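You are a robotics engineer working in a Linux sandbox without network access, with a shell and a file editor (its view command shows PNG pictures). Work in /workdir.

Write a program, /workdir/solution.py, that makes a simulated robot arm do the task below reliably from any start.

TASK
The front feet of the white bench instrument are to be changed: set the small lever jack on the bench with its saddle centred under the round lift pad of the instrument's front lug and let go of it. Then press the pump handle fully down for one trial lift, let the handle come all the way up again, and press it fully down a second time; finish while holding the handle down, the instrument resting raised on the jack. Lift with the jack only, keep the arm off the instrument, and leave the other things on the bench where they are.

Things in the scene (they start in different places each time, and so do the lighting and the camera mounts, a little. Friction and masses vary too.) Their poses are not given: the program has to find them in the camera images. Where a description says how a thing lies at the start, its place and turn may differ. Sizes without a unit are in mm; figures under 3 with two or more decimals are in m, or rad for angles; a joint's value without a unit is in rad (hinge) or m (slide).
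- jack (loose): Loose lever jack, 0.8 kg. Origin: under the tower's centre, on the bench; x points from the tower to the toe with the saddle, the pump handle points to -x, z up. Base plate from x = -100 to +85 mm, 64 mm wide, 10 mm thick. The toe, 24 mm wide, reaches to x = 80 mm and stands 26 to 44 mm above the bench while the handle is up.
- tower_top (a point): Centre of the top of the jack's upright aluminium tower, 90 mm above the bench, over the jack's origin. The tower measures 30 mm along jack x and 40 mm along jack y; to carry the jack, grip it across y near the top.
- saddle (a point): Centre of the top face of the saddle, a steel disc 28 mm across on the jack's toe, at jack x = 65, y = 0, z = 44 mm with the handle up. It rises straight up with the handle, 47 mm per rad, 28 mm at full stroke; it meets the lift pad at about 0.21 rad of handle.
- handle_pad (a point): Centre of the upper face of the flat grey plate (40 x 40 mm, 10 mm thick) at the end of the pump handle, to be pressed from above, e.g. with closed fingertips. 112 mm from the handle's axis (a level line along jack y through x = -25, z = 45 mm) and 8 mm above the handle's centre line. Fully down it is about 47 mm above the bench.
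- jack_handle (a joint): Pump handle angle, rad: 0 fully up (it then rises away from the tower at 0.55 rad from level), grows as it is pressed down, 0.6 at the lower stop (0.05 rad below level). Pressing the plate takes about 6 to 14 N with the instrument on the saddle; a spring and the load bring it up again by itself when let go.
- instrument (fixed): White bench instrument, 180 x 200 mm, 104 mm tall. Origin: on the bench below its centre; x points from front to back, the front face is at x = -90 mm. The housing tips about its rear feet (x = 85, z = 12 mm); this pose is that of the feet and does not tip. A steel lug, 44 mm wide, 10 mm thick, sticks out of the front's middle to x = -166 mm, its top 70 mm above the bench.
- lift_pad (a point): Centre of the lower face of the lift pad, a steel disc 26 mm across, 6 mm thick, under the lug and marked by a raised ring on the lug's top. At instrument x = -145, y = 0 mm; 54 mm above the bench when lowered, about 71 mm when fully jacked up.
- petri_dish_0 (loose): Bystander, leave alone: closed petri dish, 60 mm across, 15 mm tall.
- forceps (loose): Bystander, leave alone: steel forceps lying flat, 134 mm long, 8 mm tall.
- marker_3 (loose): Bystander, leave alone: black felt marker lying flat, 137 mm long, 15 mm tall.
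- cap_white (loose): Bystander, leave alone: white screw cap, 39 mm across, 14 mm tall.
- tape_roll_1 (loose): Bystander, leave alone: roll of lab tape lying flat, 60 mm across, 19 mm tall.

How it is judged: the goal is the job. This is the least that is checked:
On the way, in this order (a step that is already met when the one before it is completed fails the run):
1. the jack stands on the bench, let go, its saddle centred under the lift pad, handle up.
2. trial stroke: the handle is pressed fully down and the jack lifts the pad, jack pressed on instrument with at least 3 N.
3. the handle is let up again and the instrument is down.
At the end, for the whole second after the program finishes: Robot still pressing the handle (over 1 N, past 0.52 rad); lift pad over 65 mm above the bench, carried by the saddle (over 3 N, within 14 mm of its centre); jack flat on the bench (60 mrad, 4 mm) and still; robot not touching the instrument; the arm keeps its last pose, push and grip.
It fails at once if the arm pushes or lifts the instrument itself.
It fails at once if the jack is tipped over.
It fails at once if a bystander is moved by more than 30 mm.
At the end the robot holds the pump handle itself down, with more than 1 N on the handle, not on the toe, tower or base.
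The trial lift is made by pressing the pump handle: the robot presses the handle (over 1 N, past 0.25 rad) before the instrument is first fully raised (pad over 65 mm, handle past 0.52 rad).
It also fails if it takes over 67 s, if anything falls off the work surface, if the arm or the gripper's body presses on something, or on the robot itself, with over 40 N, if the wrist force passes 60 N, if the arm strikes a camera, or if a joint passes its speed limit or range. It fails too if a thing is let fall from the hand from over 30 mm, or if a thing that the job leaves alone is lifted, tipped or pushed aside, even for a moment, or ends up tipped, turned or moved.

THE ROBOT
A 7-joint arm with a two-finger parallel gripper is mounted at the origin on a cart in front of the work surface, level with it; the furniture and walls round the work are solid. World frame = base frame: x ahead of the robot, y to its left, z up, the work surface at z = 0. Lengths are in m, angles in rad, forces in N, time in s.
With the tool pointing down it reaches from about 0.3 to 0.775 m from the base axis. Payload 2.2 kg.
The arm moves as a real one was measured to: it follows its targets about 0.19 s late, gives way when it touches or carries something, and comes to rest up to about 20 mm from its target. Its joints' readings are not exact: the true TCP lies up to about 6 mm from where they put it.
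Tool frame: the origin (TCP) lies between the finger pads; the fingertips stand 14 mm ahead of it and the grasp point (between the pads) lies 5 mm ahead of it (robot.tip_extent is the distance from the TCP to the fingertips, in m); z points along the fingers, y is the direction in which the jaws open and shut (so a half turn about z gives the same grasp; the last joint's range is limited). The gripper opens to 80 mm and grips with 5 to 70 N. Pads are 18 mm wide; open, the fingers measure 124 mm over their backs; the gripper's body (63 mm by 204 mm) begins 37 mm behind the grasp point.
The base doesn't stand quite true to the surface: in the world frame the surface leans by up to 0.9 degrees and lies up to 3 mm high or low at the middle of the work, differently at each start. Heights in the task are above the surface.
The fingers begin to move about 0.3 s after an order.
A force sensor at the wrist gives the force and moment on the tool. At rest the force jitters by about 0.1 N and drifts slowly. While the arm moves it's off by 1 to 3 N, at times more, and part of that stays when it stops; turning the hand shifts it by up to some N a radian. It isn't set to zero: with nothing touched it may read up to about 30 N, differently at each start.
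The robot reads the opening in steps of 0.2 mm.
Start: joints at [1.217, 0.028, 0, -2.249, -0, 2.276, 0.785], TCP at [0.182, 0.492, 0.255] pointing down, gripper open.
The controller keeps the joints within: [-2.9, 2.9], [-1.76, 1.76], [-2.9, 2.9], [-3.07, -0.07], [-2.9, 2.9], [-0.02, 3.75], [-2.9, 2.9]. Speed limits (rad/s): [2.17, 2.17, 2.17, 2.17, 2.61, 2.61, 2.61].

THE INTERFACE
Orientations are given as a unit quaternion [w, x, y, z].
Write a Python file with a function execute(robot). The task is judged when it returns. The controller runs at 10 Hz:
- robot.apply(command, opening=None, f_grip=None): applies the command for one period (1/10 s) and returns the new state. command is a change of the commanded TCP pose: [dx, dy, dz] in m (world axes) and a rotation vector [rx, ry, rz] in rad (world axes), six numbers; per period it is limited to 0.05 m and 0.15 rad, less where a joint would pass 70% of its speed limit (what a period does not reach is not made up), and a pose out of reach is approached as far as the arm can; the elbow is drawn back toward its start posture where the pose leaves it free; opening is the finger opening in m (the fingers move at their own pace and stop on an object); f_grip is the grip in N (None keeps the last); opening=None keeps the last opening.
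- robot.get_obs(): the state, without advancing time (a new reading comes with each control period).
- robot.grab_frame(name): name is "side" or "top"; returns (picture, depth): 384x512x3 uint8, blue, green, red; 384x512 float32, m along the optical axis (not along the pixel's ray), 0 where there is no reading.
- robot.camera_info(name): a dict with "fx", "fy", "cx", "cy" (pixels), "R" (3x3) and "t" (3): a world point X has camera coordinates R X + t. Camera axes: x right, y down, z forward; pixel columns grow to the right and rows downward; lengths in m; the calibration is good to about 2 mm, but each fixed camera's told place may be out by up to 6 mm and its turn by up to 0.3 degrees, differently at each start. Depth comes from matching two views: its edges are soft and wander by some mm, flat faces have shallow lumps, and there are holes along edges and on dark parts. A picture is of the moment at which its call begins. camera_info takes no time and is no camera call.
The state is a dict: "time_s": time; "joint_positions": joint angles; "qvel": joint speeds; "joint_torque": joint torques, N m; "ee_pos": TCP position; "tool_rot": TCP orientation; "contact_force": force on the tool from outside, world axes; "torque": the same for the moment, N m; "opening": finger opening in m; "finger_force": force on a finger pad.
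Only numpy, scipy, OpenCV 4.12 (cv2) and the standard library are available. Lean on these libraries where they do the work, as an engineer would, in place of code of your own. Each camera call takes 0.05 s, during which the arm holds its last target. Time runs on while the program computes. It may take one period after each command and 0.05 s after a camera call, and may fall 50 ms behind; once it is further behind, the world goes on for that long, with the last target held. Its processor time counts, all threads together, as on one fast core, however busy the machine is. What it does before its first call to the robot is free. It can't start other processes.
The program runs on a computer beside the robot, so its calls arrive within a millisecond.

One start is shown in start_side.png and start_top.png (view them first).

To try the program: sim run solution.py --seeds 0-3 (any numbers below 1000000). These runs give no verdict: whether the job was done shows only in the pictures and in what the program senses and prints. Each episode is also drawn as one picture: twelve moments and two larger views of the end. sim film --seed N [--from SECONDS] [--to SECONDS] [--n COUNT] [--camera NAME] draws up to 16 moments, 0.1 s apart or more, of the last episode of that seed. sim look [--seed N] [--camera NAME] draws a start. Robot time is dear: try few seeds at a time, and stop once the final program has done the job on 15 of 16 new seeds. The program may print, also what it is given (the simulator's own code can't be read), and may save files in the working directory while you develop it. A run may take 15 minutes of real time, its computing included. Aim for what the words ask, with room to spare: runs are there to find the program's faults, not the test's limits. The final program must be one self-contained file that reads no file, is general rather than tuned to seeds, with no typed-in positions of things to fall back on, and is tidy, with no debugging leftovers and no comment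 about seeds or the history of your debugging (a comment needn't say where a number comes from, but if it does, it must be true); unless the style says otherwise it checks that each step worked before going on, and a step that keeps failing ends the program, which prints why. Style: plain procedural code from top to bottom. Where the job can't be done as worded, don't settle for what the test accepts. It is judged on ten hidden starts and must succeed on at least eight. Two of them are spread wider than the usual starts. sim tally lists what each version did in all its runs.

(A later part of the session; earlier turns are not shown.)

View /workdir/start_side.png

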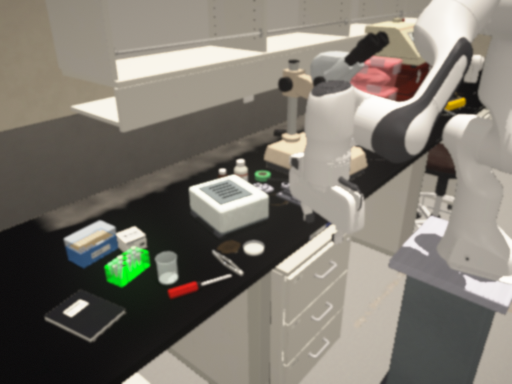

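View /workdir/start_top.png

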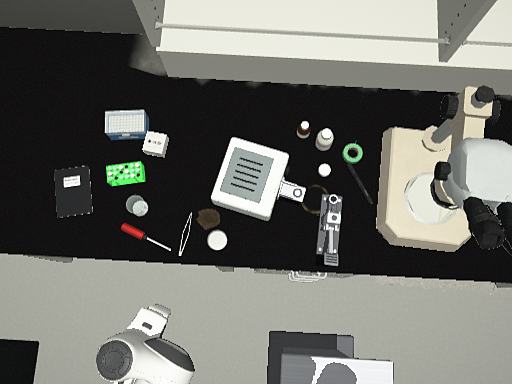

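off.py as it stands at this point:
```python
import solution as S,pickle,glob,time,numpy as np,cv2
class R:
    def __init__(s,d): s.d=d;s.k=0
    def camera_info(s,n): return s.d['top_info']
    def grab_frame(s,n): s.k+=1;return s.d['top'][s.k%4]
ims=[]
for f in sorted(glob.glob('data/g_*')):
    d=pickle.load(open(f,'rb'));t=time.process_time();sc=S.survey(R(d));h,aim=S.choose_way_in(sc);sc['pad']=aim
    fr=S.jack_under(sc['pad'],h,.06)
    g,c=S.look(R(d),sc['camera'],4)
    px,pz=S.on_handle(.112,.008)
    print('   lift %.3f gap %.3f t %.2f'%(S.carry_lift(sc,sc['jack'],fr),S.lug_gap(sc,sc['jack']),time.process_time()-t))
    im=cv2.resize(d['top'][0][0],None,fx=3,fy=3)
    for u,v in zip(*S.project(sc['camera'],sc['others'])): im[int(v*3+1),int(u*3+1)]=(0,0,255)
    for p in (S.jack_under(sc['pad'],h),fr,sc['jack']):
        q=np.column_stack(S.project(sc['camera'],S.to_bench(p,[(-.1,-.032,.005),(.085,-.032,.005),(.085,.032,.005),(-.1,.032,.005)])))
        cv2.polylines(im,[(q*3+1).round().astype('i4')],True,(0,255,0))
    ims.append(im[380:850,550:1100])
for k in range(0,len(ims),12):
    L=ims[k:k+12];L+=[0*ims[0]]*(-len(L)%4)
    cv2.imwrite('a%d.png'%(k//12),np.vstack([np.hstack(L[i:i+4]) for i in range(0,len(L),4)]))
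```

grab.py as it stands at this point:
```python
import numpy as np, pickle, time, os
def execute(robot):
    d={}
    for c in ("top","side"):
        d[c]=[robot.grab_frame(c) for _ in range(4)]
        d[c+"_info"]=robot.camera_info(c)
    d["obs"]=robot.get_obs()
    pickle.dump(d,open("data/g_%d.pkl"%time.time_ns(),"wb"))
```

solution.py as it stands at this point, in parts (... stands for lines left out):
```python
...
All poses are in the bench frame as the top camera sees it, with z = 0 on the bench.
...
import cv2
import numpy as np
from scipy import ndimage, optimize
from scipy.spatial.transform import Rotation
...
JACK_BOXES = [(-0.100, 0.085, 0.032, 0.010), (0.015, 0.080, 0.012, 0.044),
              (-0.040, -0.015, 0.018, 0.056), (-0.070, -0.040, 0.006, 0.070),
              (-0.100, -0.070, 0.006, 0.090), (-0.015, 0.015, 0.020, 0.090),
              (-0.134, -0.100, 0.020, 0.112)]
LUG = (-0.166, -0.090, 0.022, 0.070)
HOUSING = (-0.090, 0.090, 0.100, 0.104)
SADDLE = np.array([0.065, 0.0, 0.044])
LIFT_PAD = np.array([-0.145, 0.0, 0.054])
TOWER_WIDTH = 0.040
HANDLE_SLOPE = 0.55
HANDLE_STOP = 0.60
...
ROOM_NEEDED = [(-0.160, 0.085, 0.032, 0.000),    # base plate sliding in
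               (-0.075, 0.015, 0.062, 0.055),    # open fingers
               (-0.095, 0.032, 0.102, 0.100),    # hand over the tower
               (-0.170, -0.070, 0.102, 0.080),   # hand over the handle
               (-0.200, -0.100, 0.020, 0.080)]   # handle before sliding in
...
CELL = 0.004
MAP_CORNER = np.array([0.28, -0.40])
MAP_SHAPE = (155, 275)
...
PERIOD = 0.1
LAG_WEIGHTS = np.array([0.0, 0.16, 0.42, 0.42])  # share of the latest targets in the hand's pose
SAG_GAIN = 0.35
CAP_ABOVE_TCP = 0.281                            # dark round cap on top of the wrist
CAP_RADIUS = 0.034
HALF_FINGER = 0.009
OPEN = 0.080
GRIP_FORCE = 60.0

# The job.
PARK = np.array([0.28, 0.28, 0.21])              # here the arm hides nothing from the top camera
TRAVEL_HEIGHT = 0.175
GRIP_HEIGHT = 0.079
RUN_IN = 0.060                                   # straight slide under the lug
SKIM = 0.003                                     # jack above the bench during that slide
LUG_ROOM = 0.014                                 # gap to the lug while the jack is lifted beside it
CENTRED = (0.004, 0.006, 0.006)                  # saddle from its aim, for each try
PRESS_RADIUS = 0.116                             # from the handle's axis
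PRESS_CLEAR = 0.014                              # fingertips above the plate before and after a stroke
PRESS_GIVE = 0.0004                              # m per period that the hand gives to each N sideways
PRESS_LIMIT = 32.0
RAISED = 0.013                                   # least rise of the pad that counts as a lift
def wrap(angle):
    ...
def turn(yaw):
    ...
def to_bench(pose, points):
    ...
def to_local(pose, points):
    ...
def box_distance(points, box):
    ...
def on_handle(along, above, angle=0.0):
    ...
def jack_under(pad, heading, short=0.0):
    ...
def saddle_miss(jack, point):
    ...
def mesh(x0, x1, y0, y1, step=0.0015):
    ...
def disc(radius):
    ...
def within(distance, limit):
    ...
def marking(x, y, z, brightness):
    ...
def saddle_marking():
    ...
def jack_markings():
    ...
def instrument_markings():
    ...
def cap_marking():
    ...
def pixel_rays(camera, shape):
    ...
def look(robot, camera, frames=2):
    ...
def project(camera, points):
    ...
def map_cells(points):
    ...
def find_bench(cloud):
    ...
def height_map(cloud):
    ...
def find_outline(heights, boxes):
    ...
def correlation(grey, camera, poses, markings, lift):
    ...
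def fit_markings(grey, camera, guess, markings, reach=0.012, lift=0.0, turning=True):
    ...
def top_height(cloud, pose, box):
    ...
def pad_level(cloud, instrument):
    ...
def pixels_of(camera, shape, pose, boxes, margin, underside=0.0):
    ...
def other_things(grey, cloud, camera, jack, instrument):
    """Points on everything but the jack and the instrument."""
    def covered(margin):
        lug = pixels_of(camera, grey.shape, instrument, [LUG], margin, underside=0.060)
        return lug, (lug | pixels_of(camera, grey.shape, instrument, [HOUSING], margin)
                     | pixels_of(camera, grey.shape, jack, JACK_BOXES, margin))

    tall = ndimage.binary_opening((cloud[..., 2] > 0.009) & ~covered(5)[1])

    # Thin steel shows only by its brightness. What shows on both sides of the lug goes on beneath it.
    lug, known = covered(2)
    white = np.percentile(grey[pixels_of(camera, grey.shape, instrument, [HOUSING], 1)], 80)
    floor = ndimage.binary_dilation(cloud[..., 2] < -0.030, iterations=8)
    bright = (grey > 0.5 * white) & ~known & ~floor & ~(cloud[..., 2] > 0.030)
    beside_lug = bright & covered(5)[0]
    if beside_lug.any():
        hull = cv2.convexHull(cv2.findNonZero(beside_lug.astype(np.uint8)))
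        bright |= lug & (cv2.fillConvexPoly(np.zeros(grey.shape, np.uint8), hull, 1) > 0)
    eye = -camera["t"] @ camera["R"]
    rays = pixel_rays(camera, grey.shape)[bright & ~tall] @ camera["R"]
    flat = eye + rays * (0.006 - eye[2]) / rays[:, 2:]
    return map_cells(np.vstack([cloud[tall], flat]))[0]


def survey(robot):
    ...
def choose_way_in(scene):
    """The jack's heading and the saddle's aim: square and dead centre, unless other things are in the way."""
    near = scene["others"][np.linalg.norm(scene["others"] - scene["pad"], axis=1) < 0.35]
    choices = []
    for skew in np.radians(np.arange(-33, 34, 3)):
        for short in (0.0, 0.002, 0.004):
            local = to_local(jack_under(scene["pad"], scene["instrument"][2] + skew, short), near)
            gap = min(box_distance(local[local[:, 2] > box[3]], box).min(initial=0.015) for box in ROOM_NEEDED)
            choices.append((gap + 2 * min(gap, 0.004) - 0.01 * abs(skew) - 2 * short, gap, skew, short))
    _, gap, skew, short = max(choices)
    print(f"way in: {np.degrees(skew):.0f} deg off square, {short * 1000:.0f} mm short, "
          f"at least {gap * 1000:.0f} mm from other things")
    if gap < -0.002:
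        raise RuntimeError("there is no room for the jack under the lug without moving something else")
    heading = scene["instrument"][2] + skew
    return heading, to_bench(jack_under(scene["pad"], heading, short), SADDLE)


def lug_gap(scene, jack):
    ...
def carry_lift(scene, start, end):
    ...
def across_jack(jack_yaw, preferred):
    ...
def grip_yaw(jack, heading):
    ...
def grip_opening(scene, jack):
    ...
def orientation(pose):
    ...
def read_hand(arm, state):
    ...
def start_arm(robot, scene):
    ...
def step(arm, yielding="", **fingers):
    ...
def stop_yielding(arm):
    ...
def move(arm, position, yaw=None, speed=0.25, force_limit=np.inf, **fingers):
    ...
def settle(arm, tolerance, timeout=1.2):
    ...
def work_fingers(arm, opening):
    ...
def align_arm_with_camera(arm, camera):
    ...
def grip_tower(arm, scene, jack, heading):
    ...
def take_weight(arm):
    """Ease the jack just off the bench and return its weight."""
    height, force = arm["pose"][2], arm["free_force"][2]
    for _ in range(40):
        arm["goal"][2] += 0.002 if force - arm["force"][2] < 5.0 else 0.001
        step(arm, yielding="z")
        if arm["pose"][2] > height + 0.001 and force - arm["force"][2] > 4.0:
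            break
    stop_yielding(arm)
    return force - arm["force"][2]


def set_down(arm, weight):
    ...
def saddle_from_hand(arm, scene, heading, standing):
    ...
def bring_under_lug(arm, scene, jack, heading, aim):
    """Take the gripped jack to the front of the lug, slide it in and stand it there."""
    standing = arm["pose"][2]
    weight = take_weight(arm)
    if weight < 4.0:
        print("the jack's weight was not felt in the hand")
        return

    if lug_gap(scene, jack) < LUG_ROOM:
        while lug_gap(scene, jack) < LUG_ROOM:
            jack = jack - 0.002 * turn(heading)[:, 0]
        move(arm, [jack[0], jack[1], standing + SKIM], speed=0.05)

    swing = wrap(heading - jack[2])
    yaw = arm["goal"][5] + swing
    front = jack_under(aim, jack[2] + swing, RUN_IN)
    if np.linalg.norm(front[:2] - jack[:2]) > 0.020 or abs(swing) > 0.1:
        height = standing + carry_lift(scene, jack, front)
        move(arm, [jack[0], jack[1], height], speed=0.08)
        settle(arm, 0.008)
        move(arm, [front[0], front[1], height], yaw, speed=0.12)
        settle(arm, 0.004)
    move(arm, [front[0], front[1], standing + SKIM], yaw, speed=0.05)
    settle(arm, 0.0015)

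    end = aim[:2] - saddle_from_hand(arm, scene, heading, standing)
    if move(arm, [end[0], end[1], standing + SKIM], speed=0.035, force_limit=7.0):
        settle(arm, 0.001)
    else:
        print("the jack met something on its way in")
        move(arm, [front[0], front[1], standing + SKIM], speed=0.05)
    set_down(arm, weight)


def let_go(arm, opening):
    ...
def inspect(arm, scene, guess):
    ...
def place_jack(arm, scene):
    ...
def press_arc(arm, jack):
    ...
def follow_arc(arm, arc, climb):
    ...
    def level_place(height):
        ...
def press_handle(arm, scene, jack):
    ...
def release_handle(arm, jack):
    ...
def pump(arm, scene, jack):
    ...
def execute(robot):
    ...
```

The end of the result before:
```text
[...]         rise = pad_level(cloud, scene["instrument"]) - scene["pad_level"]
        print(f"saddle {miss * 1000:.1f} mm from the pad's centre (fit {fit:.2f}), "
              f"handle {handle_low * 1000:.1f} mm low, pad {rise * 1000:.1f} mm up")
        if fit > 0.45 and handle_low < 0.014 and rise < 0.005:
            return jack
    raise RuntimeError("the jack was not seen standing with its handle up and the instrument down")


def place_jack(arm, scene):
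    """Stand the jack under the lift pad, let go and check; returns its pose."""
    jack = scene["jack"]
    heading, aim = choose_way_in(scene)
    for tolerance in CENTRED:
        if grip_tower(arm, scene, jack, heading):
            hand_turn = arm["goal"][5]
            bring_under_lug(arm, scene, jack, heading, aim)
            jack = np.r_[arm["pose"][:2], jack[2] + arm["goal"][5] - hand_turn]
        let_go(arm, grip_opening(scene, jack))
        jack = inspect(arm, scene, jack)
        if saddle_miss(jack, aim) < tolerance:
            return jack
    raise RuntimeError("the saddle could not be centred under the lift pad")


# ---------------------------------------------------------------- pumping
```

```bash
cd /workdir; python3 - <<'E'
s=open('solution.py').read()
def rep(a,b):
    global s
    assert s.count(a)==1,a
    s=s.replace(a,b)
rep('''        if arm["pose"][2] > height + 0.001 and force - arm["force"][2] > 4.0:
            break''','''        risen = arm["pose"][2] - height
        if risen > SKIM or (risen > 0.001 and force - arm["force"][2] > 4.0):
            break''')
rep('''    if weight < 4.0:
        print("the jack's weight was not felt in the hand")
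''','''    if weight < 3.0:
        print("the jack's weight was not felt in the hand")
        move(arm, [*arm["goal"][:2], standing], speed=0.02)
''')
rep('''    bright = (grey > 0.5 * white) & ~known''','''    contrast = cv2.morphologyEx(grey, cv2.MORPH_TOPHAT, np.ones((31, 31), np.uint8))
    bright = (contrast > 0.42 * white) & ~known''')
rep("# here the arm hides nothing from the top camera","# out of the top camera's view of the work")
rep('''    for skew in np.radians(np.arange(-33, 34, 3)):
        for short''','''    for skew in np.radians(np.arange(-33, 34, 3)):
        for short''')
rep('''            choices.append((gap + 2 * min(gap, 0.004) - 0.01 * abs(skew) - 2 * short, gap, skew, short))
''','''            # The first 4 mm of gap count threefold: only they are worth stopping short for.
            merit = gap + 2 * min(gap, 0.004) - 0.01 * abs(skew) - 2 * short
            choices.append((merit, gap, skew, short))
''')
open('solution.py','w').write(s)
E
python3 off.py | grep -v '^jack' | paste - - | grep -v "0 deg off square, 0 mm short, at least 15"; sim run solution.py --seeds 1000-1007 > f1.txt; cat f1.txt
```

```text
way in: -24 deg off square, 0 mm short, at least 4 mm from other things	   lift 0.042 gap 0.156 t 1.02
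seed 1000: ran (42.83 s, 0.82 s of it while the program computed)
  peaks (forces smoothed over 0.04 s; joint_speed as a share of its limit): {'wrist_N': 16.54, 'joint_speed': 0.33}
  printed:
    jack at [0.56  0.082 0.06 ] (fit 0.84), instrument at [0.661 0.362 0.886] (fit 0.93)
    way in: 0 deg off square, 0 mm short, at least 15 mm from other things
    the camera sees the wrist [-0.8  0.7  4. ] mm from its reading (fit 0.80)
    the fingers shut to 39.6 mm
    the saddle is [2.  1.2] mm from its place in the hand (fit 0.87)
    saddle 0.7 mm from the pad's centre (fit 0.85), handle -1.2 mm low, pad -0.1 mm up
    handle at about 0.59 rad under 16.5 N, pad 18.5 mm up
    saddle 1.9 mm from the pad's centre (fit 0.83), handle -1.6 mm low, pad 0.6 mm up
    handle at about 0.59 rad under 16.4 N, pad 18.8 mm up
    Done: holding the handle down, with the instrument raised on the jack.
seed 1001: ran (45.33 s, 0.92 s of it while the program computed)
  peaks (forces smoothed over 0.04 s; joint_speed as a share of its limit): {'wrist_N': 16.37, 'joint_speed': 0.37}
  printed:
    jack at [ 0.526 -0.035 -0.091] (fit 0.83), instrument at [0.689 0.266 1.208] (fit 0.91)
    way in: -30 deg off square, 0 mm short, at least 15 mm from other things
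    the camera sees the wrist [-3.1 -6.5  1.2] mm from its reading (fit 0.91)
    the fingers shut to 39.8 mm
    the saddle is [-0.9  1.9] mm from its place in the hand (fit 0.88)
    saddle 1.1 mm from the pad's centre (fit 0.80), handle 0.2 mm low, pad -1.1 mm up
    handle at about 0.60 rad under 16.3 N, pad 17.7 mm up
    saddle 0.7 mm from the pad's centre (fit 0.80), handle -1.4 mm low, pad -0.7 mm up
    handle at about 0.60 rad under 15.2 N, pad 16.9 mm up
    Done: holding the handle down, with the instrument raised on the jack.
seed 1002: ran (45.86 s, 0.96 s of it while the program computed)
  peaks (forces smoothed over 0.04 s; joint_speed as a share of its limit): {'wrist_N': 16.31, 'joint_speed': 0.34}
  printed:
    jack at [0.55  0.002 0.282] (fit 0.75), instrument at [0.668 0.276 1.273] (fit 0.91)
    way in: -30 deg off square, 0 mm short, at least 15 mm from other things
    the camera sees the wrist [ 1.2 -4.9  3.1] mm from its reading (fit 0.93)
    the fingers shut to 39.6 mm
    the saddle is [0.8 1.6] mm from its place in the hand (fit 0.88)
    saddle 0.6 mm from the pad's centre (fit 0.74), handle -2.2 mm low, pad -0.1 mm up
    handle at about 0.56 rad under 16.2 N, pad 19.0 mm up
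    saddle 1.1 mm from the pad's centre (fit 0.74), handle -0.8 mm low, pad 0.3 mm up
    handle at about 0.56 rad under 16.3 N, pad 18.4 mm up
    Done: holding the handle down, with the instrument raised on the jack.
seed 1003: ran (43.55 s, 0.85 s of it while the program computed)
  peaks (forces smoothed over 0.04 s; joint_speed as a share of its limit): {'wrist_N': 19.99, 'joint_speed': 0.31}
  printed:
    jack at [0.54  0.034 0.665] (fit 0.80), instrument at [0.589 0.332 1.234] (fit 0.91)
    way in: 0 deg off square, 0 mm short, at least 15 mm from other things
    the camera sees the wrist [-2.2  3.6  0.3] mm from its reading (fit 0.82)
    the fingers shut to 39.6 mm
    the saddle is [0.9 0.5] mm from its place in the hand (fit 0.88)
    saddle 0.9 mm from the pad's centre (fit 0.83), handle 0.2 mm low, pad 0.3 mm up
    handle at about 0.58 rad under 19.1 N, pad 17.5 mm up
    saddle 2.2 mm from the pad's centre (fit 0.83), handle 1.2 mm low, pad 0.7 mm up
    handle at about 0.58 rad under 17.9 N, pad 19.0 mm up
    Done: holding the handle down, with the instrument raised on the jack.
seed 1004: ran (45.86 s, 0.86 s of it while the program computed)
  peaks (forces smoothed over 0.04 s; joint_speed as a share of its limit): {'wrist_N': 18.86, 'joint_speed': 0.3}
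  printed:
    jack at [0.584 0.076 0.395] (fit 0.80), instrument at [0.632 0.303 1.076] (fit 0.93)
    way in: 0 deg off square, 0 mm short, at least 15 mm from other things
    the camera sees the wrist [-4.9 -7.2 -3. ] mm from its reading (fit 0.87)
    the fingers shut to 39.8 mm
    the saddle is [-1.7  0.1] mm from its place in the hand (fit 0.86)
    saddle 0.6 mm from the pad's centre (fit 0.74), handle -3.5 mm low, pad -0.3 mm up
    handle at about 0.59 rad under 16.3 N, pad 18.3 mm up
    saddle 2.0 mm from the pad's centre (fit 0.74), handle -2.7 mm low, pad -0.1 mm up
    handle at about 0.59 rad under 17.9 N, pad 17.7 mm up
    Done: holding the handle down, with the instrument raised on the jack.
seed 1005: ran (45.45 s, 0.85 s of it while the program computed)
  peaks (forces smoothed over 0.04 s; joint_speed as a share of its limit): {'wrist_N': 19.0, 'joint_speed': 0.28}
  printed:
    jack at [0.526 0.054 0.712] (fit 0.80), instrument at [0.596 0.297 1.193] (fit 0.92)
    way in: 0 deg off square, 0 mm short, at least 15 mm from other things
    the camera sees the wrist [-6.3 -6.5 -4.1] mm from its reading (fit 0.90)
    the fingers shut to 39.6 mm
    the saddle is [-0.2 -0.4] mm from its place in the hand (fit 0.76)
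    saddle 0.8 mm from the pad's centre (fit 0.82), handle 1.7 mm low, pad 0.4 mm up
    handle at about 0.57 rad under 17.5 N, pad 18.5 mm up
    saddle 1.1 mm from the pad's centre (fit 0.82), handle 0.6 mm low, pad 0.6 mm up
    handle at about 0.57 rad under 18.2 N, pad 18.0 mm up
    Done: holding the handle down, with the instrument raised on the jack.
seed 1006: ran (43.98 s, 0.78 s of it while the program computed)
  peaks (forces smoothed over 0.04 s; joint_speed as a share of its limit): {'wrist_N': 15.59, 'joint_speed': 0.36}
  printed:
    jack at [0.538 0.006 0.387] (fit 0.80), instrument at [0.654 0.337 1.089] (fit 0.93)
    way in: 0 deg off square, 0 mm short, at least 15 mm from other things
    the camera sees the wrist [-2.3  1.1  2.8] mm from its reading (fit 0.86)
    the fingers shut to 39.6 mm
    the saddle is [-0.2  0.8] mm from its place in the hand (fit 0.88)
    saddle 0.7 mm from the pad's centre (fit 0.82), handle -0.3 mm low, pad 0.9 mm up
    handle at about 0.57 rad under 15.6 N, pad 18.5 mm up
    saddle 1.4 mm from the pad's centre (fit 0.83), handle -0.6 mm low, pad 0.1 mm up
    handle at about 0.57 rad under 15.3 N, pad 18.6 mm up
    Done: holding the handle down, with the instrument raised on the jack.
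seed 1007: ran (46.09 s, 0.99 s of it while the program computed)
  peaks (forces smoothed over 0.04 s; joint_speed as a share of its limit): {'wrist_N': 15.43, 'joint_speed': 0.33}
  printed:
    jack at [0.605 0.047 0.912] (fit 0.78), instrument at [0.654 0.289 1.168] (fit 0.92)
    way in: 0 deg off square, 0 mm short, at least 14 mm from other things
    the camera sees the wrist [-2.6 -2.7 -0.4] mm from its reading (fit 0.83)
    the fingers shut to 39.6 mm
    the saddle is [-1.1 -0.1] mm from its place in the hand (fit 0.89)
    saddle 0.5 mm from the pad's centre (fit 0.80), handle 0.5 mm low, pad -0.4 mm up
    handle at about 0.56 rad under 15.6 N, pad 17.5 mm up
    saddle 1.2 mm from the pad's centre (fit 0.76), handle 0.1 mm low, pad 0.1 mm up
    handle at about 0.56 rad under 15.1 N, pad 17.1 mm up
    Done: holding the handle down, with the instrument raised on the jack.
seed 1000 drawn, picture: /workdir/pics/film_58_1000.png
seed 1001 drawn, picture: /workdir/pics/film_58_1001.png
seed 1002 drawn, picture: /workdir/pics/film_58_1002.png
seed 1003 drawn, picture: /workdir/pics/film_58_1003.png
seed 1004 drawn, picture: /workdir/pics/film_58_1004.png
seed 1005 drawn, picture: /workdir/pics/film_58_1005.png
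seed 1006 drawn, picture: /workdir/pics/film_58_1006.png
seed 1007 drawn, picture: /workdir/pics/film_58_1007.png
8 run
```

View /workdir/pics/film_58_1001.png

```bash
cd /workdir; sim film --seed 1002 --from 12 --to 22 --n 8 --camera top
```

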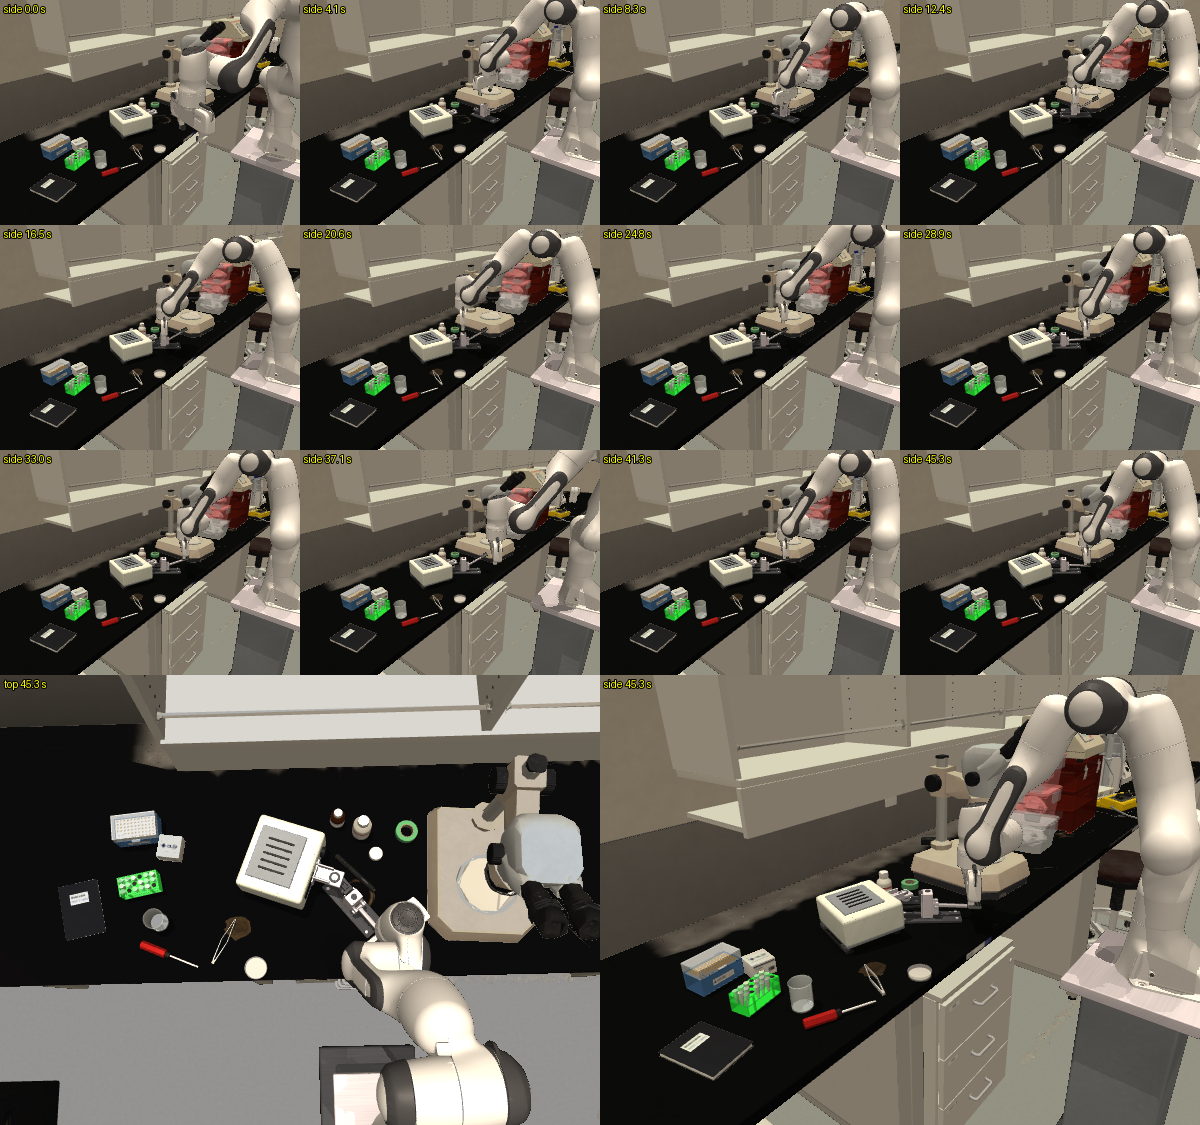

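```text
picture: /workdir/pics/part_0_1002.png
```

```bash
cd /workdir; cat > ba.py <<'E'
import subprocess,sys,cv2,numpy as np,re
ims=[]
for s in sys.argv[1:]:
    o=subprocess.run(['sim','film','--seed',s,'--n','2','--camera','top'],capture_output=True,text=True).stdout
    im=cv2.imread(re.search(r'/\S+png',o).group(),0);print(im.shape,end=' ')
    h=im.shape[0];w=h*4//3;a,b=im[:,:w],im[:,w:2*w]
    c=(255*(np.dstack([b,b,a])/255.)**.55).astype('u1')[int(.25*h):int(.74*h),int(.27*w):int(.82*w)]
    ims.append(cv2.resize(c,(500,334),interpolation=cv2.INTER_CUBIC))
cv2.imwrite('a.png',np.vstack([np.hstack(ims[i:i+4]) for i in range(0,len(ims),4)]))
E
python3 ba.py $(seq 1000 1007)
```

View /workdir/a.png

View /workdir/pics/part_0_1002.png

```text
(450, 1200) (450, 1200) (450, 1200) (450, 1200) (450, 1200) (450, 1200) (450, 1200) (450, 1200)
```

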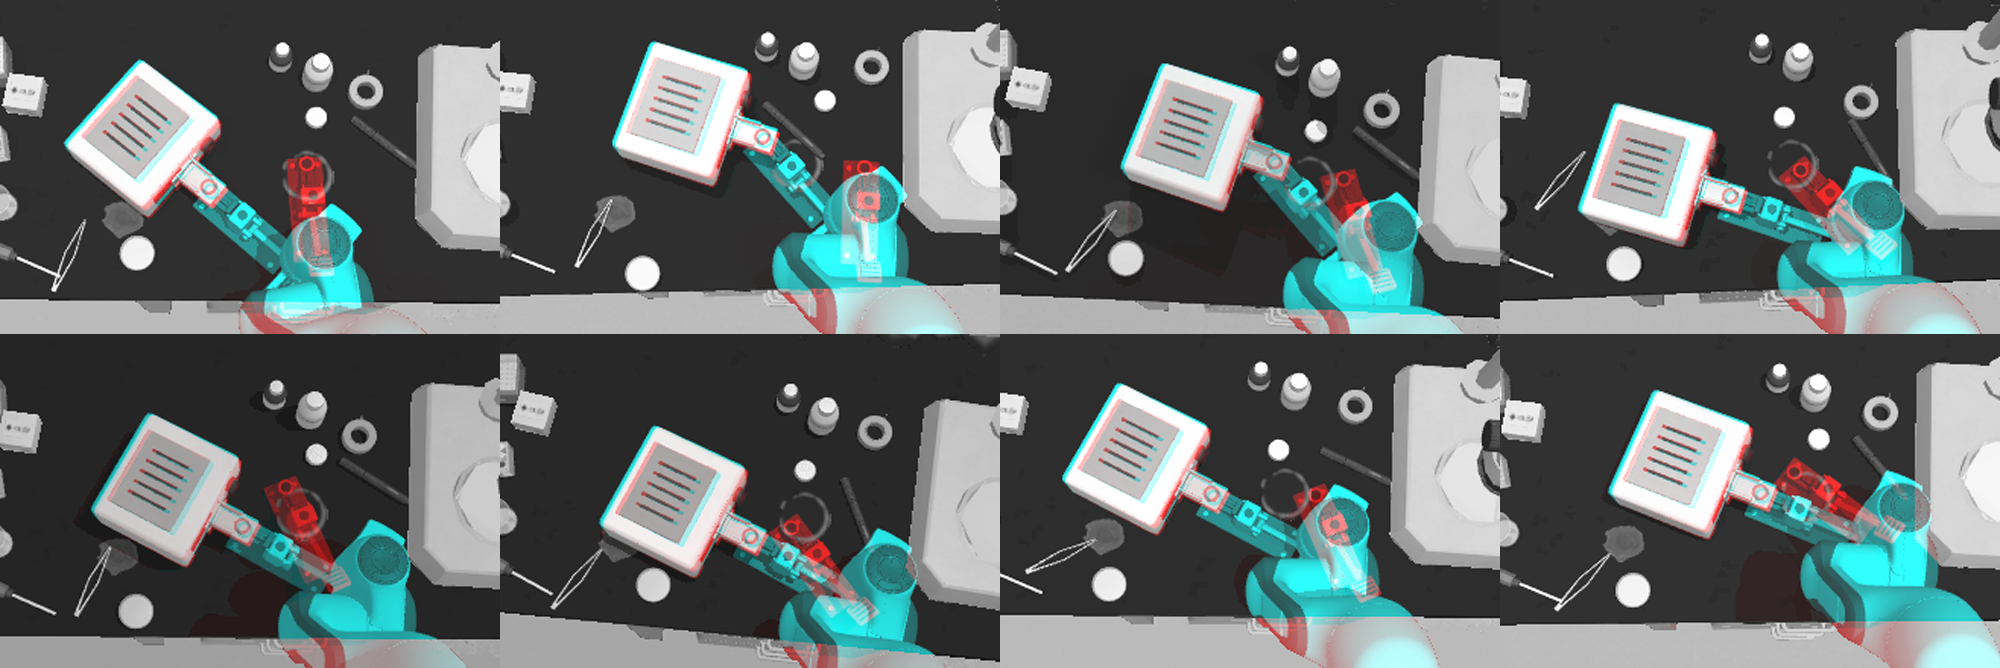

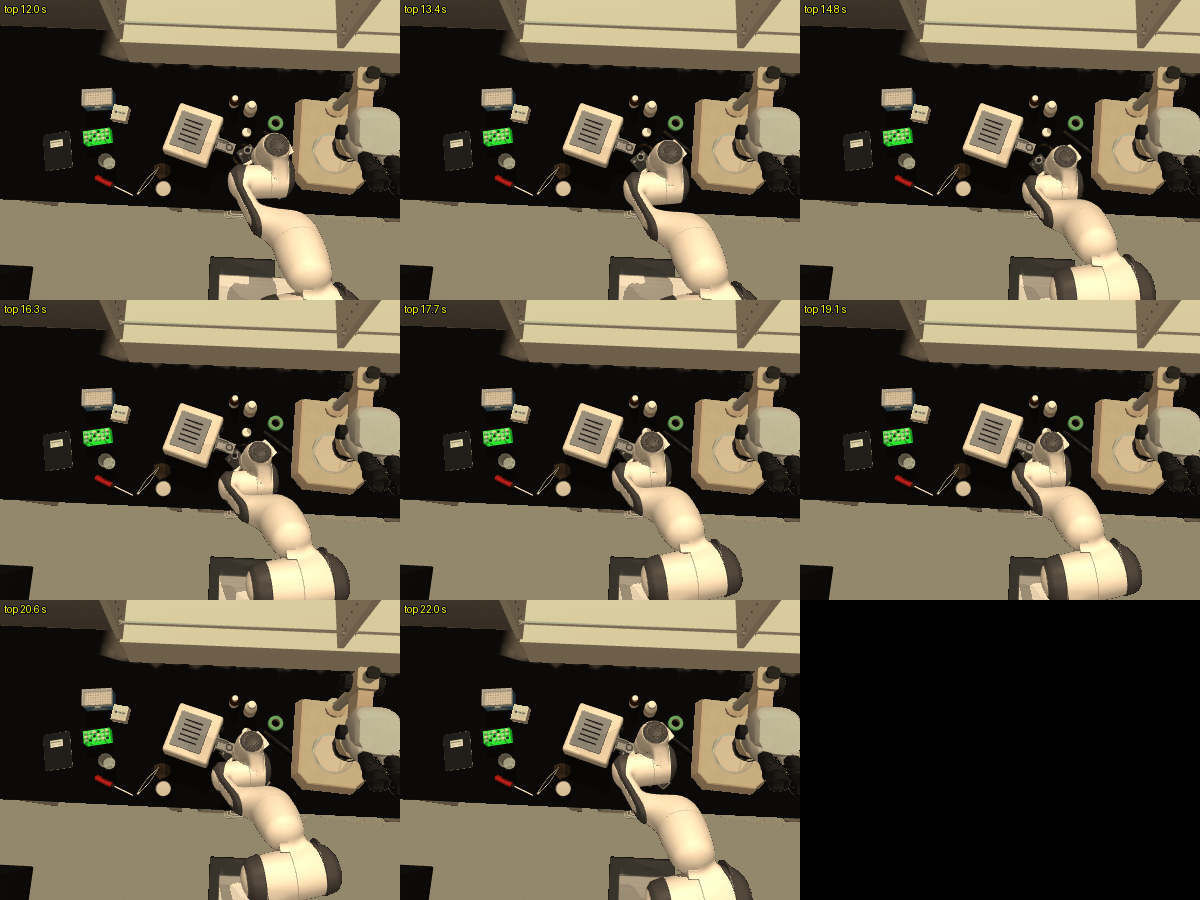

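```bash
cd /workdir; sim run solution.py --seeds 1008-1015 > f2.txt; grep -v -e drawn -e 'fingers shut to 39' f2.txt; python3 ba.py $(seq 1008 1015); sim tally solution.py
```

View /workdir/a.png

```text
seed 1008: ran (43.89 s, 0.89 s of it while the program computed)
  peaks (forces smoothed over 0.04 s; joint_speed as a share of its limit): {'wrist_N': 19.16, 'joint_speed': 0.31}
  printed:
    jack at [0.492 0.061 0.238] (fit 0.83), instrument at [0.61  0.359 1.096] (fit 0.93)
    way in: 0 deg off square, 0 mm short, at least 15 mm from other things
    the camera sees the wrist [4.  0.9 2. ] mm from its reading (fit 0.93)
    the saddle is [-0.8 -0.4] mm from its place in the hand (fit 0.87)
    saddle 1.2 mm from the pad's centre (fit 0.85), handle -0.5 mm low, pad 0.0 mm up
    handle at about 0.59 rad under 18.6 N, pad 17.4 mm up
    saddle 2.6 mm from the pad's centre (fit 0.85), handle -2.6 mm low, pad 0.2 mm up
    handle at about 0.59 rad under 17.7 N, pad 17.7 mm up
    Done: holding the handle down, with the instrument raised on the jack.
seed 1009: ran (45.1 s, 0.9 s of it while the program computed)
  peaks (forces smoothed over 0.04 s; joint_speed as a share of its limit): {'wrist_N': 19.43, 'joint_speed': 0.29}
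  printed:
    jack at [0.605 0.054 0.614] (fit 0.81), instrument at [0.582 0.355 1.097] (fit 0.92)
    way in: 0 deg off square, 0 mm short, at least 15 mm from other things
    the camera sees the wrist [-2.7 -3.3  4.3] mm from its reading (fit 0.82)
    the saddle is [-0.7 -2. ] mm from its place in the hand (fit 0.89)
    saddle 0.3 mm from the pad's centre (fit 0.83), handle 3.7 mm low, pad -0.0 mm up
    handle at about 0.58 rad under 18.3 N, pad 17.7 mm up
    saddle 2.4 mm from the pad's centre (fit 0.86), handle 1.6 mm low, pad -0.8 mm up
    handle at about 0.58 rad under 18.1 N, pad 17.7 mm up
    Done: holding the handle down, with the instrument raised on the jack.
seed 1010: ran (2.38 s, 0.88 s of it while the program computed)
  peaks (forces smoothed over 0.04 s; joint_speed as a share of its limit): {'wrist_N': 0.04, 'joint_speed': 0.0}
  printed:
    jack at [0.559 0.093 0.071] (fit 0.83), instrument at [0.603 0.394 1.123] (fit 0.93)
    way in: -3 deg off square, 0 mm short, at least -32 mm from other things
    Stopped: there is no room for the jack under the lug without moving something else.
seed 1011: ran (43.56 s, 0.86 s of it while the program computed)
  peaks (forces smoothed over 0.04 s; joint_speed as a share of its limit): {'wrist_N': 17.45, 'joint_speed': 0.33}
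  printed:
    jack at [0.54  0.076 0.234] (fit 0.81), instrument at [0.65  0.361 0.908] (fit 0.93)
    way in: 0 deg off square, 0 mm short, at least 15 mm from other things
    the camera sees the wrist [ 3.9 -0.7  0.2] mm from its reading (fit 0.80)
    the saddle is [1.5 0.8] mm from its place in the hand (fit 0.80)
    saddle 0.5 mm from the pad's centre (fit 0.82), handle 2.2 mm low, pad 0.1 mm up
    handle at about 0.58 rad under 16.0 N, pad 18.1 mm up
    saddle 1.4 mm from the pad's centre (fit 0.84), handle 2.4 mm low, pad -0.9 mm up
    handle at about 0.58 rad under 17.2 N, pad 17.6 mm up
    Done: holding the handle down, with the instrument raised on the jack.
seed 1012: ran (44.79 s, 0.89 s of it while the program computed)
  peaks (forces smoothed over 0.04 s; joint_speed as a share of its limit): {'wrist_N': 17.81, 'joint_speed': 0.41}
  printed:
    jack at [0.514 0.04  0.713] (fit 0.79), instrument at [0.642 0.371 1.316] (fit 0.92)
    way in: 0 deg off square, 0 mm short, at least 15 mm from other things
    the camera sees the wrist [3.1 1.1 2.9] mm from its reading (fit 0.92)
    the saddle is [-1.   1.2] mm from its place in the hand (fit 0.87)
    saddle 1.3 mm from the pad's centre (fit 0.83), handle 1.5 mm low, pad -0.4 mm up
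    handle at about 0.58 rad under 17.5 N, pad 16.6 mm up
    saddle 1.2 mm from the pad's centre (fit 0.82), handle 0.4 mm low, pad -0.9 mm up
    handle at about 0.58 rad under 18.0 N, pad 17.1 mm up
    Done: holding the handle down, with the instrument raised on the jack.
seed 1013: ran (43.84 s, 0.84 s of it while the program computed)
  peaks (forces smoothed over 0.04 s; joint_speed as a share of its limit): {'wrist_N': 18.76, 'joint_speed': 0.28}
  printed:
    jack at [0.504 0.016 0.009] (fit 0.75), instrument at [0.608 0.293 0.975] (fit 0.93)
    way in: 0 deg off square, 0 mm short, at least 15 mm from other things
    the camera sees the wrist [-4.6  0.5  1.9] mm from its reading (fit 0.75)
    the saddle is [-1.5 -0.2] mm from its place in the hand (fit 0.83)
    saddle 0.2 mm from the pad's centre (fit 0.79), handle 2.3 mm low, pad 0.4 mm up
    handle at about 0.59 rad under 17.8 N, pad 17.7 mm up
    saddle 3.1 mm from the pad's centre (fit 0.79), handle 0.5 mm low, pad 0.6 mm up
    handle at about 0.59 rad under 18.7 N, pad 18.1 mm up
    Done: holding the handle down, with the instrument raised on the jack.
seed 1014: ran (44.78 s, 0.68 s of it while the program computed)
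  peaks (forces smoothed over 0.04 s; joint_speed as a share of its limit): {'wrist_N': 15.7, 'joint_speed': 0.46}
  printed:
    jack at [0.584 0.058 0.762] (fit 0.81), instrument at [0.652 0.367 1.442] (fit 0.93)
    way in: 0 deg off square, 0 mm short, at least 15 mm from other things
    the camera sees the wrist [-4.4  1.5  3.1] mm from its reading (fit 0.78)
    the saddle is [-1.9  1.1] mm from its place in the hand (fit 0.46)
    the saddle is [-1.7  1. ] mm from its place in the hand (fit 0.46)
    saddle 1.2 mm from the pad's centre (fit 0.81), handle -1.8 mm low, pad 0.5 mm up
    handle at about 0.58 rad under 15.4 N, pad 17.8 mm up
    saddle 1.3 mm from the pad's centre (fit 0.81), handle -4.3 mm low, pad 0.4 mm up
    handle at about 0.58 rad under 14.6 N, pad 17.3 mm up
    Done: holding the handle down, with the instrument raised on the jack.
seed 1015: ran (42.27 s, 0.77 s of it while the program computed)
  peaks (forces smoothed over 0.04 s; joint_speed as a share of its limit): {'wrist_N': 17.38, 'joint_speed': 0.39}
  printed:
    jack at [0.506 0.122 0.832] (fit 0.85), instrument at [0.64  0.391 1.09 ] (fit 0.92)
    way in: 0 deg off square, 0 mm short, at least 15 mm from other things
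    the camera sees the wrist [-7.3  4.4 -1.5] mm from its reading (fit 0.92)
    the saddle is [-3.8  0.6] mm from its place in the hand (fit 0.88)
    saddle 0.8 mm from the pad's centre (fit 0.82), handle 0.7 mm low, pad -0.5 mm up
    handle at about 0.59 rad under 17.2 N, pad 18.5 mm up
    saddle 1.4 mm from the pad's centre (fit 0.83), handle 0.6 mm low, pad 0.5 mm up
    handle at about 0.59 rad under 17.5 N, pad 18.1 mm up
    Done: holding the handle down, with the instrument raised on the jack.
8 run
(450, 1200) (450, 1200) (450, 1200) (450, 1200) (450, 1200) (450, 1200) (450, 1200) (450, 1200) version 1, grab.py: 8 runs, on seeds 0-7; peak wrist force 0 N, highest fall 0 mm, largest shift of a thing to be left alone 0 mm
version 2, exp1.py: 2 runs, on seeds 0-1; peak wrist force 9 N, highest fall 0 mm, largest shift of a thing to be left alone 0 mm
version 3, grab.py: 28 runs, on seeds 8-35; peak wrist force 0 N, highest fall 0 mm, largest shift of a thing to be left alone 0 mm
version 4, dev.py: 2 runs, on seeds 0-1; peak wrist force 19 N, highest fall 0 mm, largest shift of a thing to be left alone 0 mm
version 5, dev.py: 8 runs, on seeds 0-7; peak wrist force 18 N, highest fall 0 mm, largest shift of a thing to be left alone 0 mm
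version 6, dev_retry.py: 2 runs, on seeds 18-19; peak wrist force 19 N, highest fall 0 mm, largest shift of a thing to be left alone 0 mm
version 7, solution.py as it stands: 16 runs, on seeds 1000-1015; peak wrist force 20 N, highest fall 0 mm, largest shift of a thing to be left alone 0 mm
```

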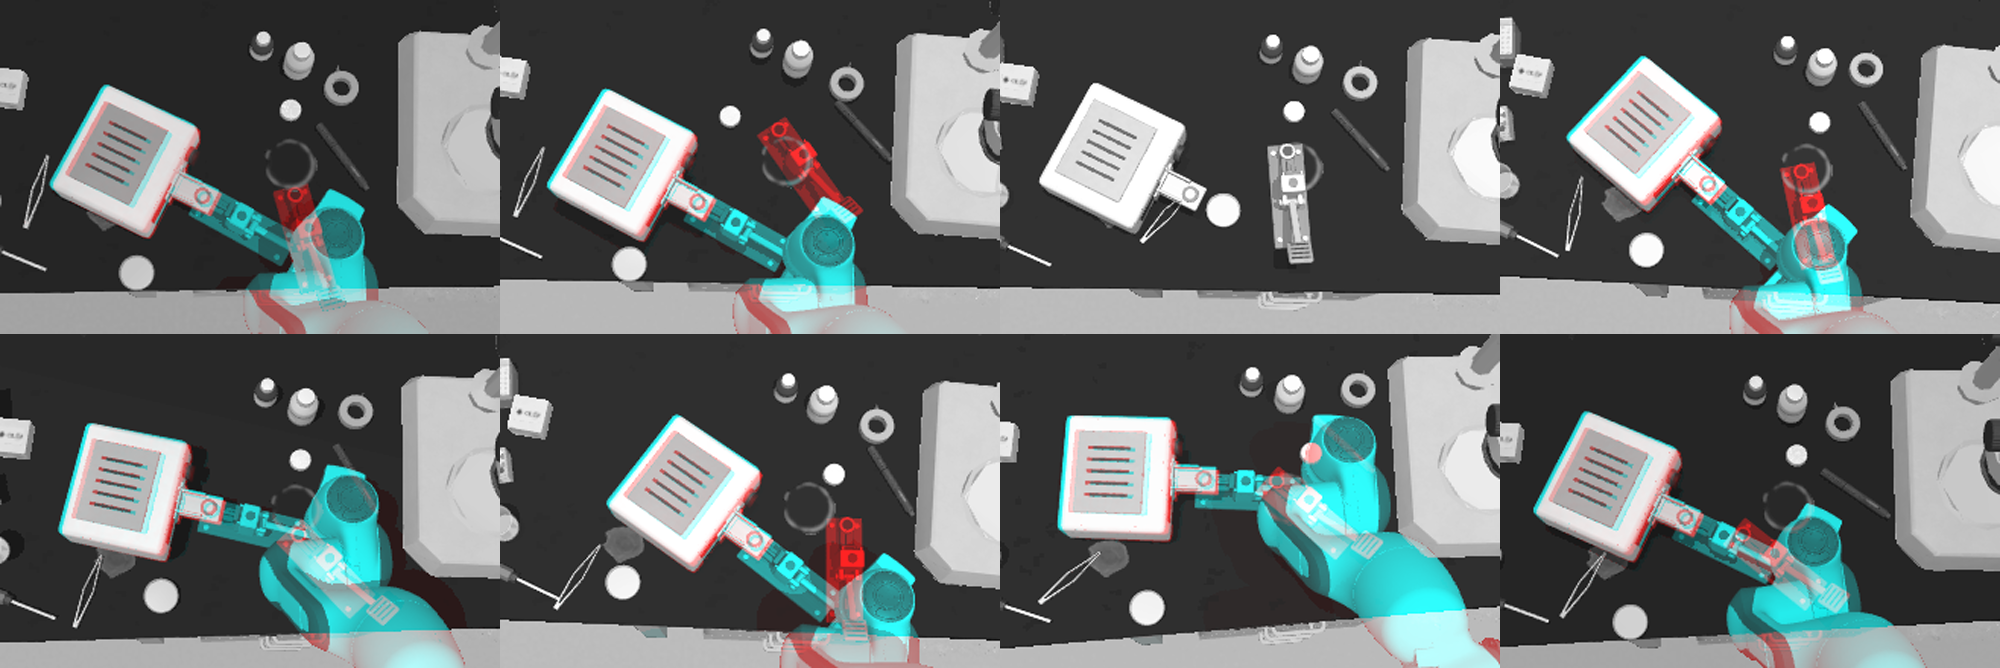

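```bash
cd /workdir; sim run grab.py --seeds 1010 | tail -1; python3 - <<'E'
import solution as S,pickle,glob,numpy as np
class R:
    def __init__(s,d): s.d=d;s.k=0
    def camera_info(s,n): return s.d['top_info']
    def grab_frame(s,n): s.k+=1;return s.d['top'][s.k%4]
sc=S.survey(R(pickle.load(open(sorted(glob.glob('data/g_*'))[-1],'rb'))))
x,y=S.mesh(-.09,.09,-.1,.1,.004);H=S.to_bench(sc['instrument'],np.c_[x,y,0*x])
for sk in range(-100,101,10):
    j=S.jack_under(sc['pad'],sc['instrument'][2]+np.radians(sk));l=S.to_local(j,sc['others']);h=S.to_local(j,H)
    print(sk,'base gap %.0f'%(1e3*S.box_distance(l,(-.1,.085,.032,0)).min()),'fingers-housing %.0f hand-housing %.0f'%tuple(1e3*S.box_distance(h,S.ROOM_NEEDED[k]).min() for k in (1,2)))
E
```

```text
1 run
jack at [0.559 0.093 0.071] (fit 0.83), instrument at [0.603 0.394 1.123] (fit 0.93)
-100 base gap -32 fingers-housing -25 hand-housing -63
-90 base gap -32 fingers-housing -7 hand-housing -47
-80 base gap -32 fingers-housing 3 hand-housing -34
-70 base gap -32 fingers-housing 12 hand-housing -23
-60 base gap -32 fingers-housing 20 hand-housing -12
-50 base gap -32 fingers-housing 29 hand-housing -1
-40 base gap -32 fingers-housing 38 hand-housing 11
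-30 base gap -32 fingers-housing 50 hand-housing 31
-20 base gap -32 fingers-housing 67 hand-housing 50
-10 base gap -32 fingers-housing 87 hand-housing 70
0 base gap -32 fingers-housing 105 hand-housing 88
10 base gap -32 fingers-housing 87 hand-housing 70
20 base gap -32 fingers-housing 67 hand-housing 50
30 base gap -32 fingers-housing 50 hand-housing 31
40 base gap -31 fingers-housing 38 hand-housing 11
50 base gap -29 fingers-housing 29 hand-housing -1
60 base gap -28 fingers-housing 20 hand-housing -12
70 base gap -26 fingers-housing 12 hand-housing -23
80 base gap -25 fingers-housing 3 hand-housing -34
90 base gap -24 fingers-housing -7 hand-housing -47
100 base gap -23 fingers-housing -25 hand-housing -63
```

```bash
cd /workdir; sed 's/if beside_lug.any():/if False:/' solution.py > vis_only.py; python3 - <<'E'
import vis_only as S,pickle,glob,numpy as np
class R:
    def __init__(s,d): s.d=d;s.k=0
    def camera_info(s,n): return s.d['top_info']
    def grab_frame(s,n): s.k+=1;return s.d['top'][s.k%4]
sc=S.survey(R(pickle.load(open(sorted(glob.glob('data/g_*'))[-1],'rb'))))
print([(sk,round(1e3*S.box_distance(S.to_local(S.jack_under(sc['pad'],sc['instrument'][2]+np.radians(sk)),sc['others']),(-.1,.085,.032,0)).min())) for sk in range(-90,91,10)])
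E
mkdir -p scratch; mv grab.py v*.py per.py exp1.py off.* wrap.py show.py dev*.py chk.py ba.py o?.txt f?.txt a*.png b.png data scratch/; rm -rf __pycache__; ls; sim tally solution.py | tail -2
```

```text
jack at [0.559 0.093 0.071] (fit 0.83), instrument at [0.603 0.394 1.123] (fit 0.93)
[(-90, -17), (-80, -12), (-70, -8), (-60, -6), (-50, -12), (-40, -18), (-30, -26), (-20, -32), (-10, -32), (0, -32), (10, -32), (20, -32), (30, -32), (40, -31), (50, -23), (60, -15), (70, -10), (80, -6), (90, -3)]
pics
scratch
solution.py
start_side.png
start_top.png
version 6, dev_retry.py: 2 runs, on seeds 18-19; peak wrist force 19 N, highest fall 0 mm, largest shift of a thing to be left alone 0 mm
version 7, solution.py as it stands: 16 runs, on seeds 1000-1015; peak wrist force 20 N, highest fall 0 mm, largest shift of a thing to be left alone 0 mm
```

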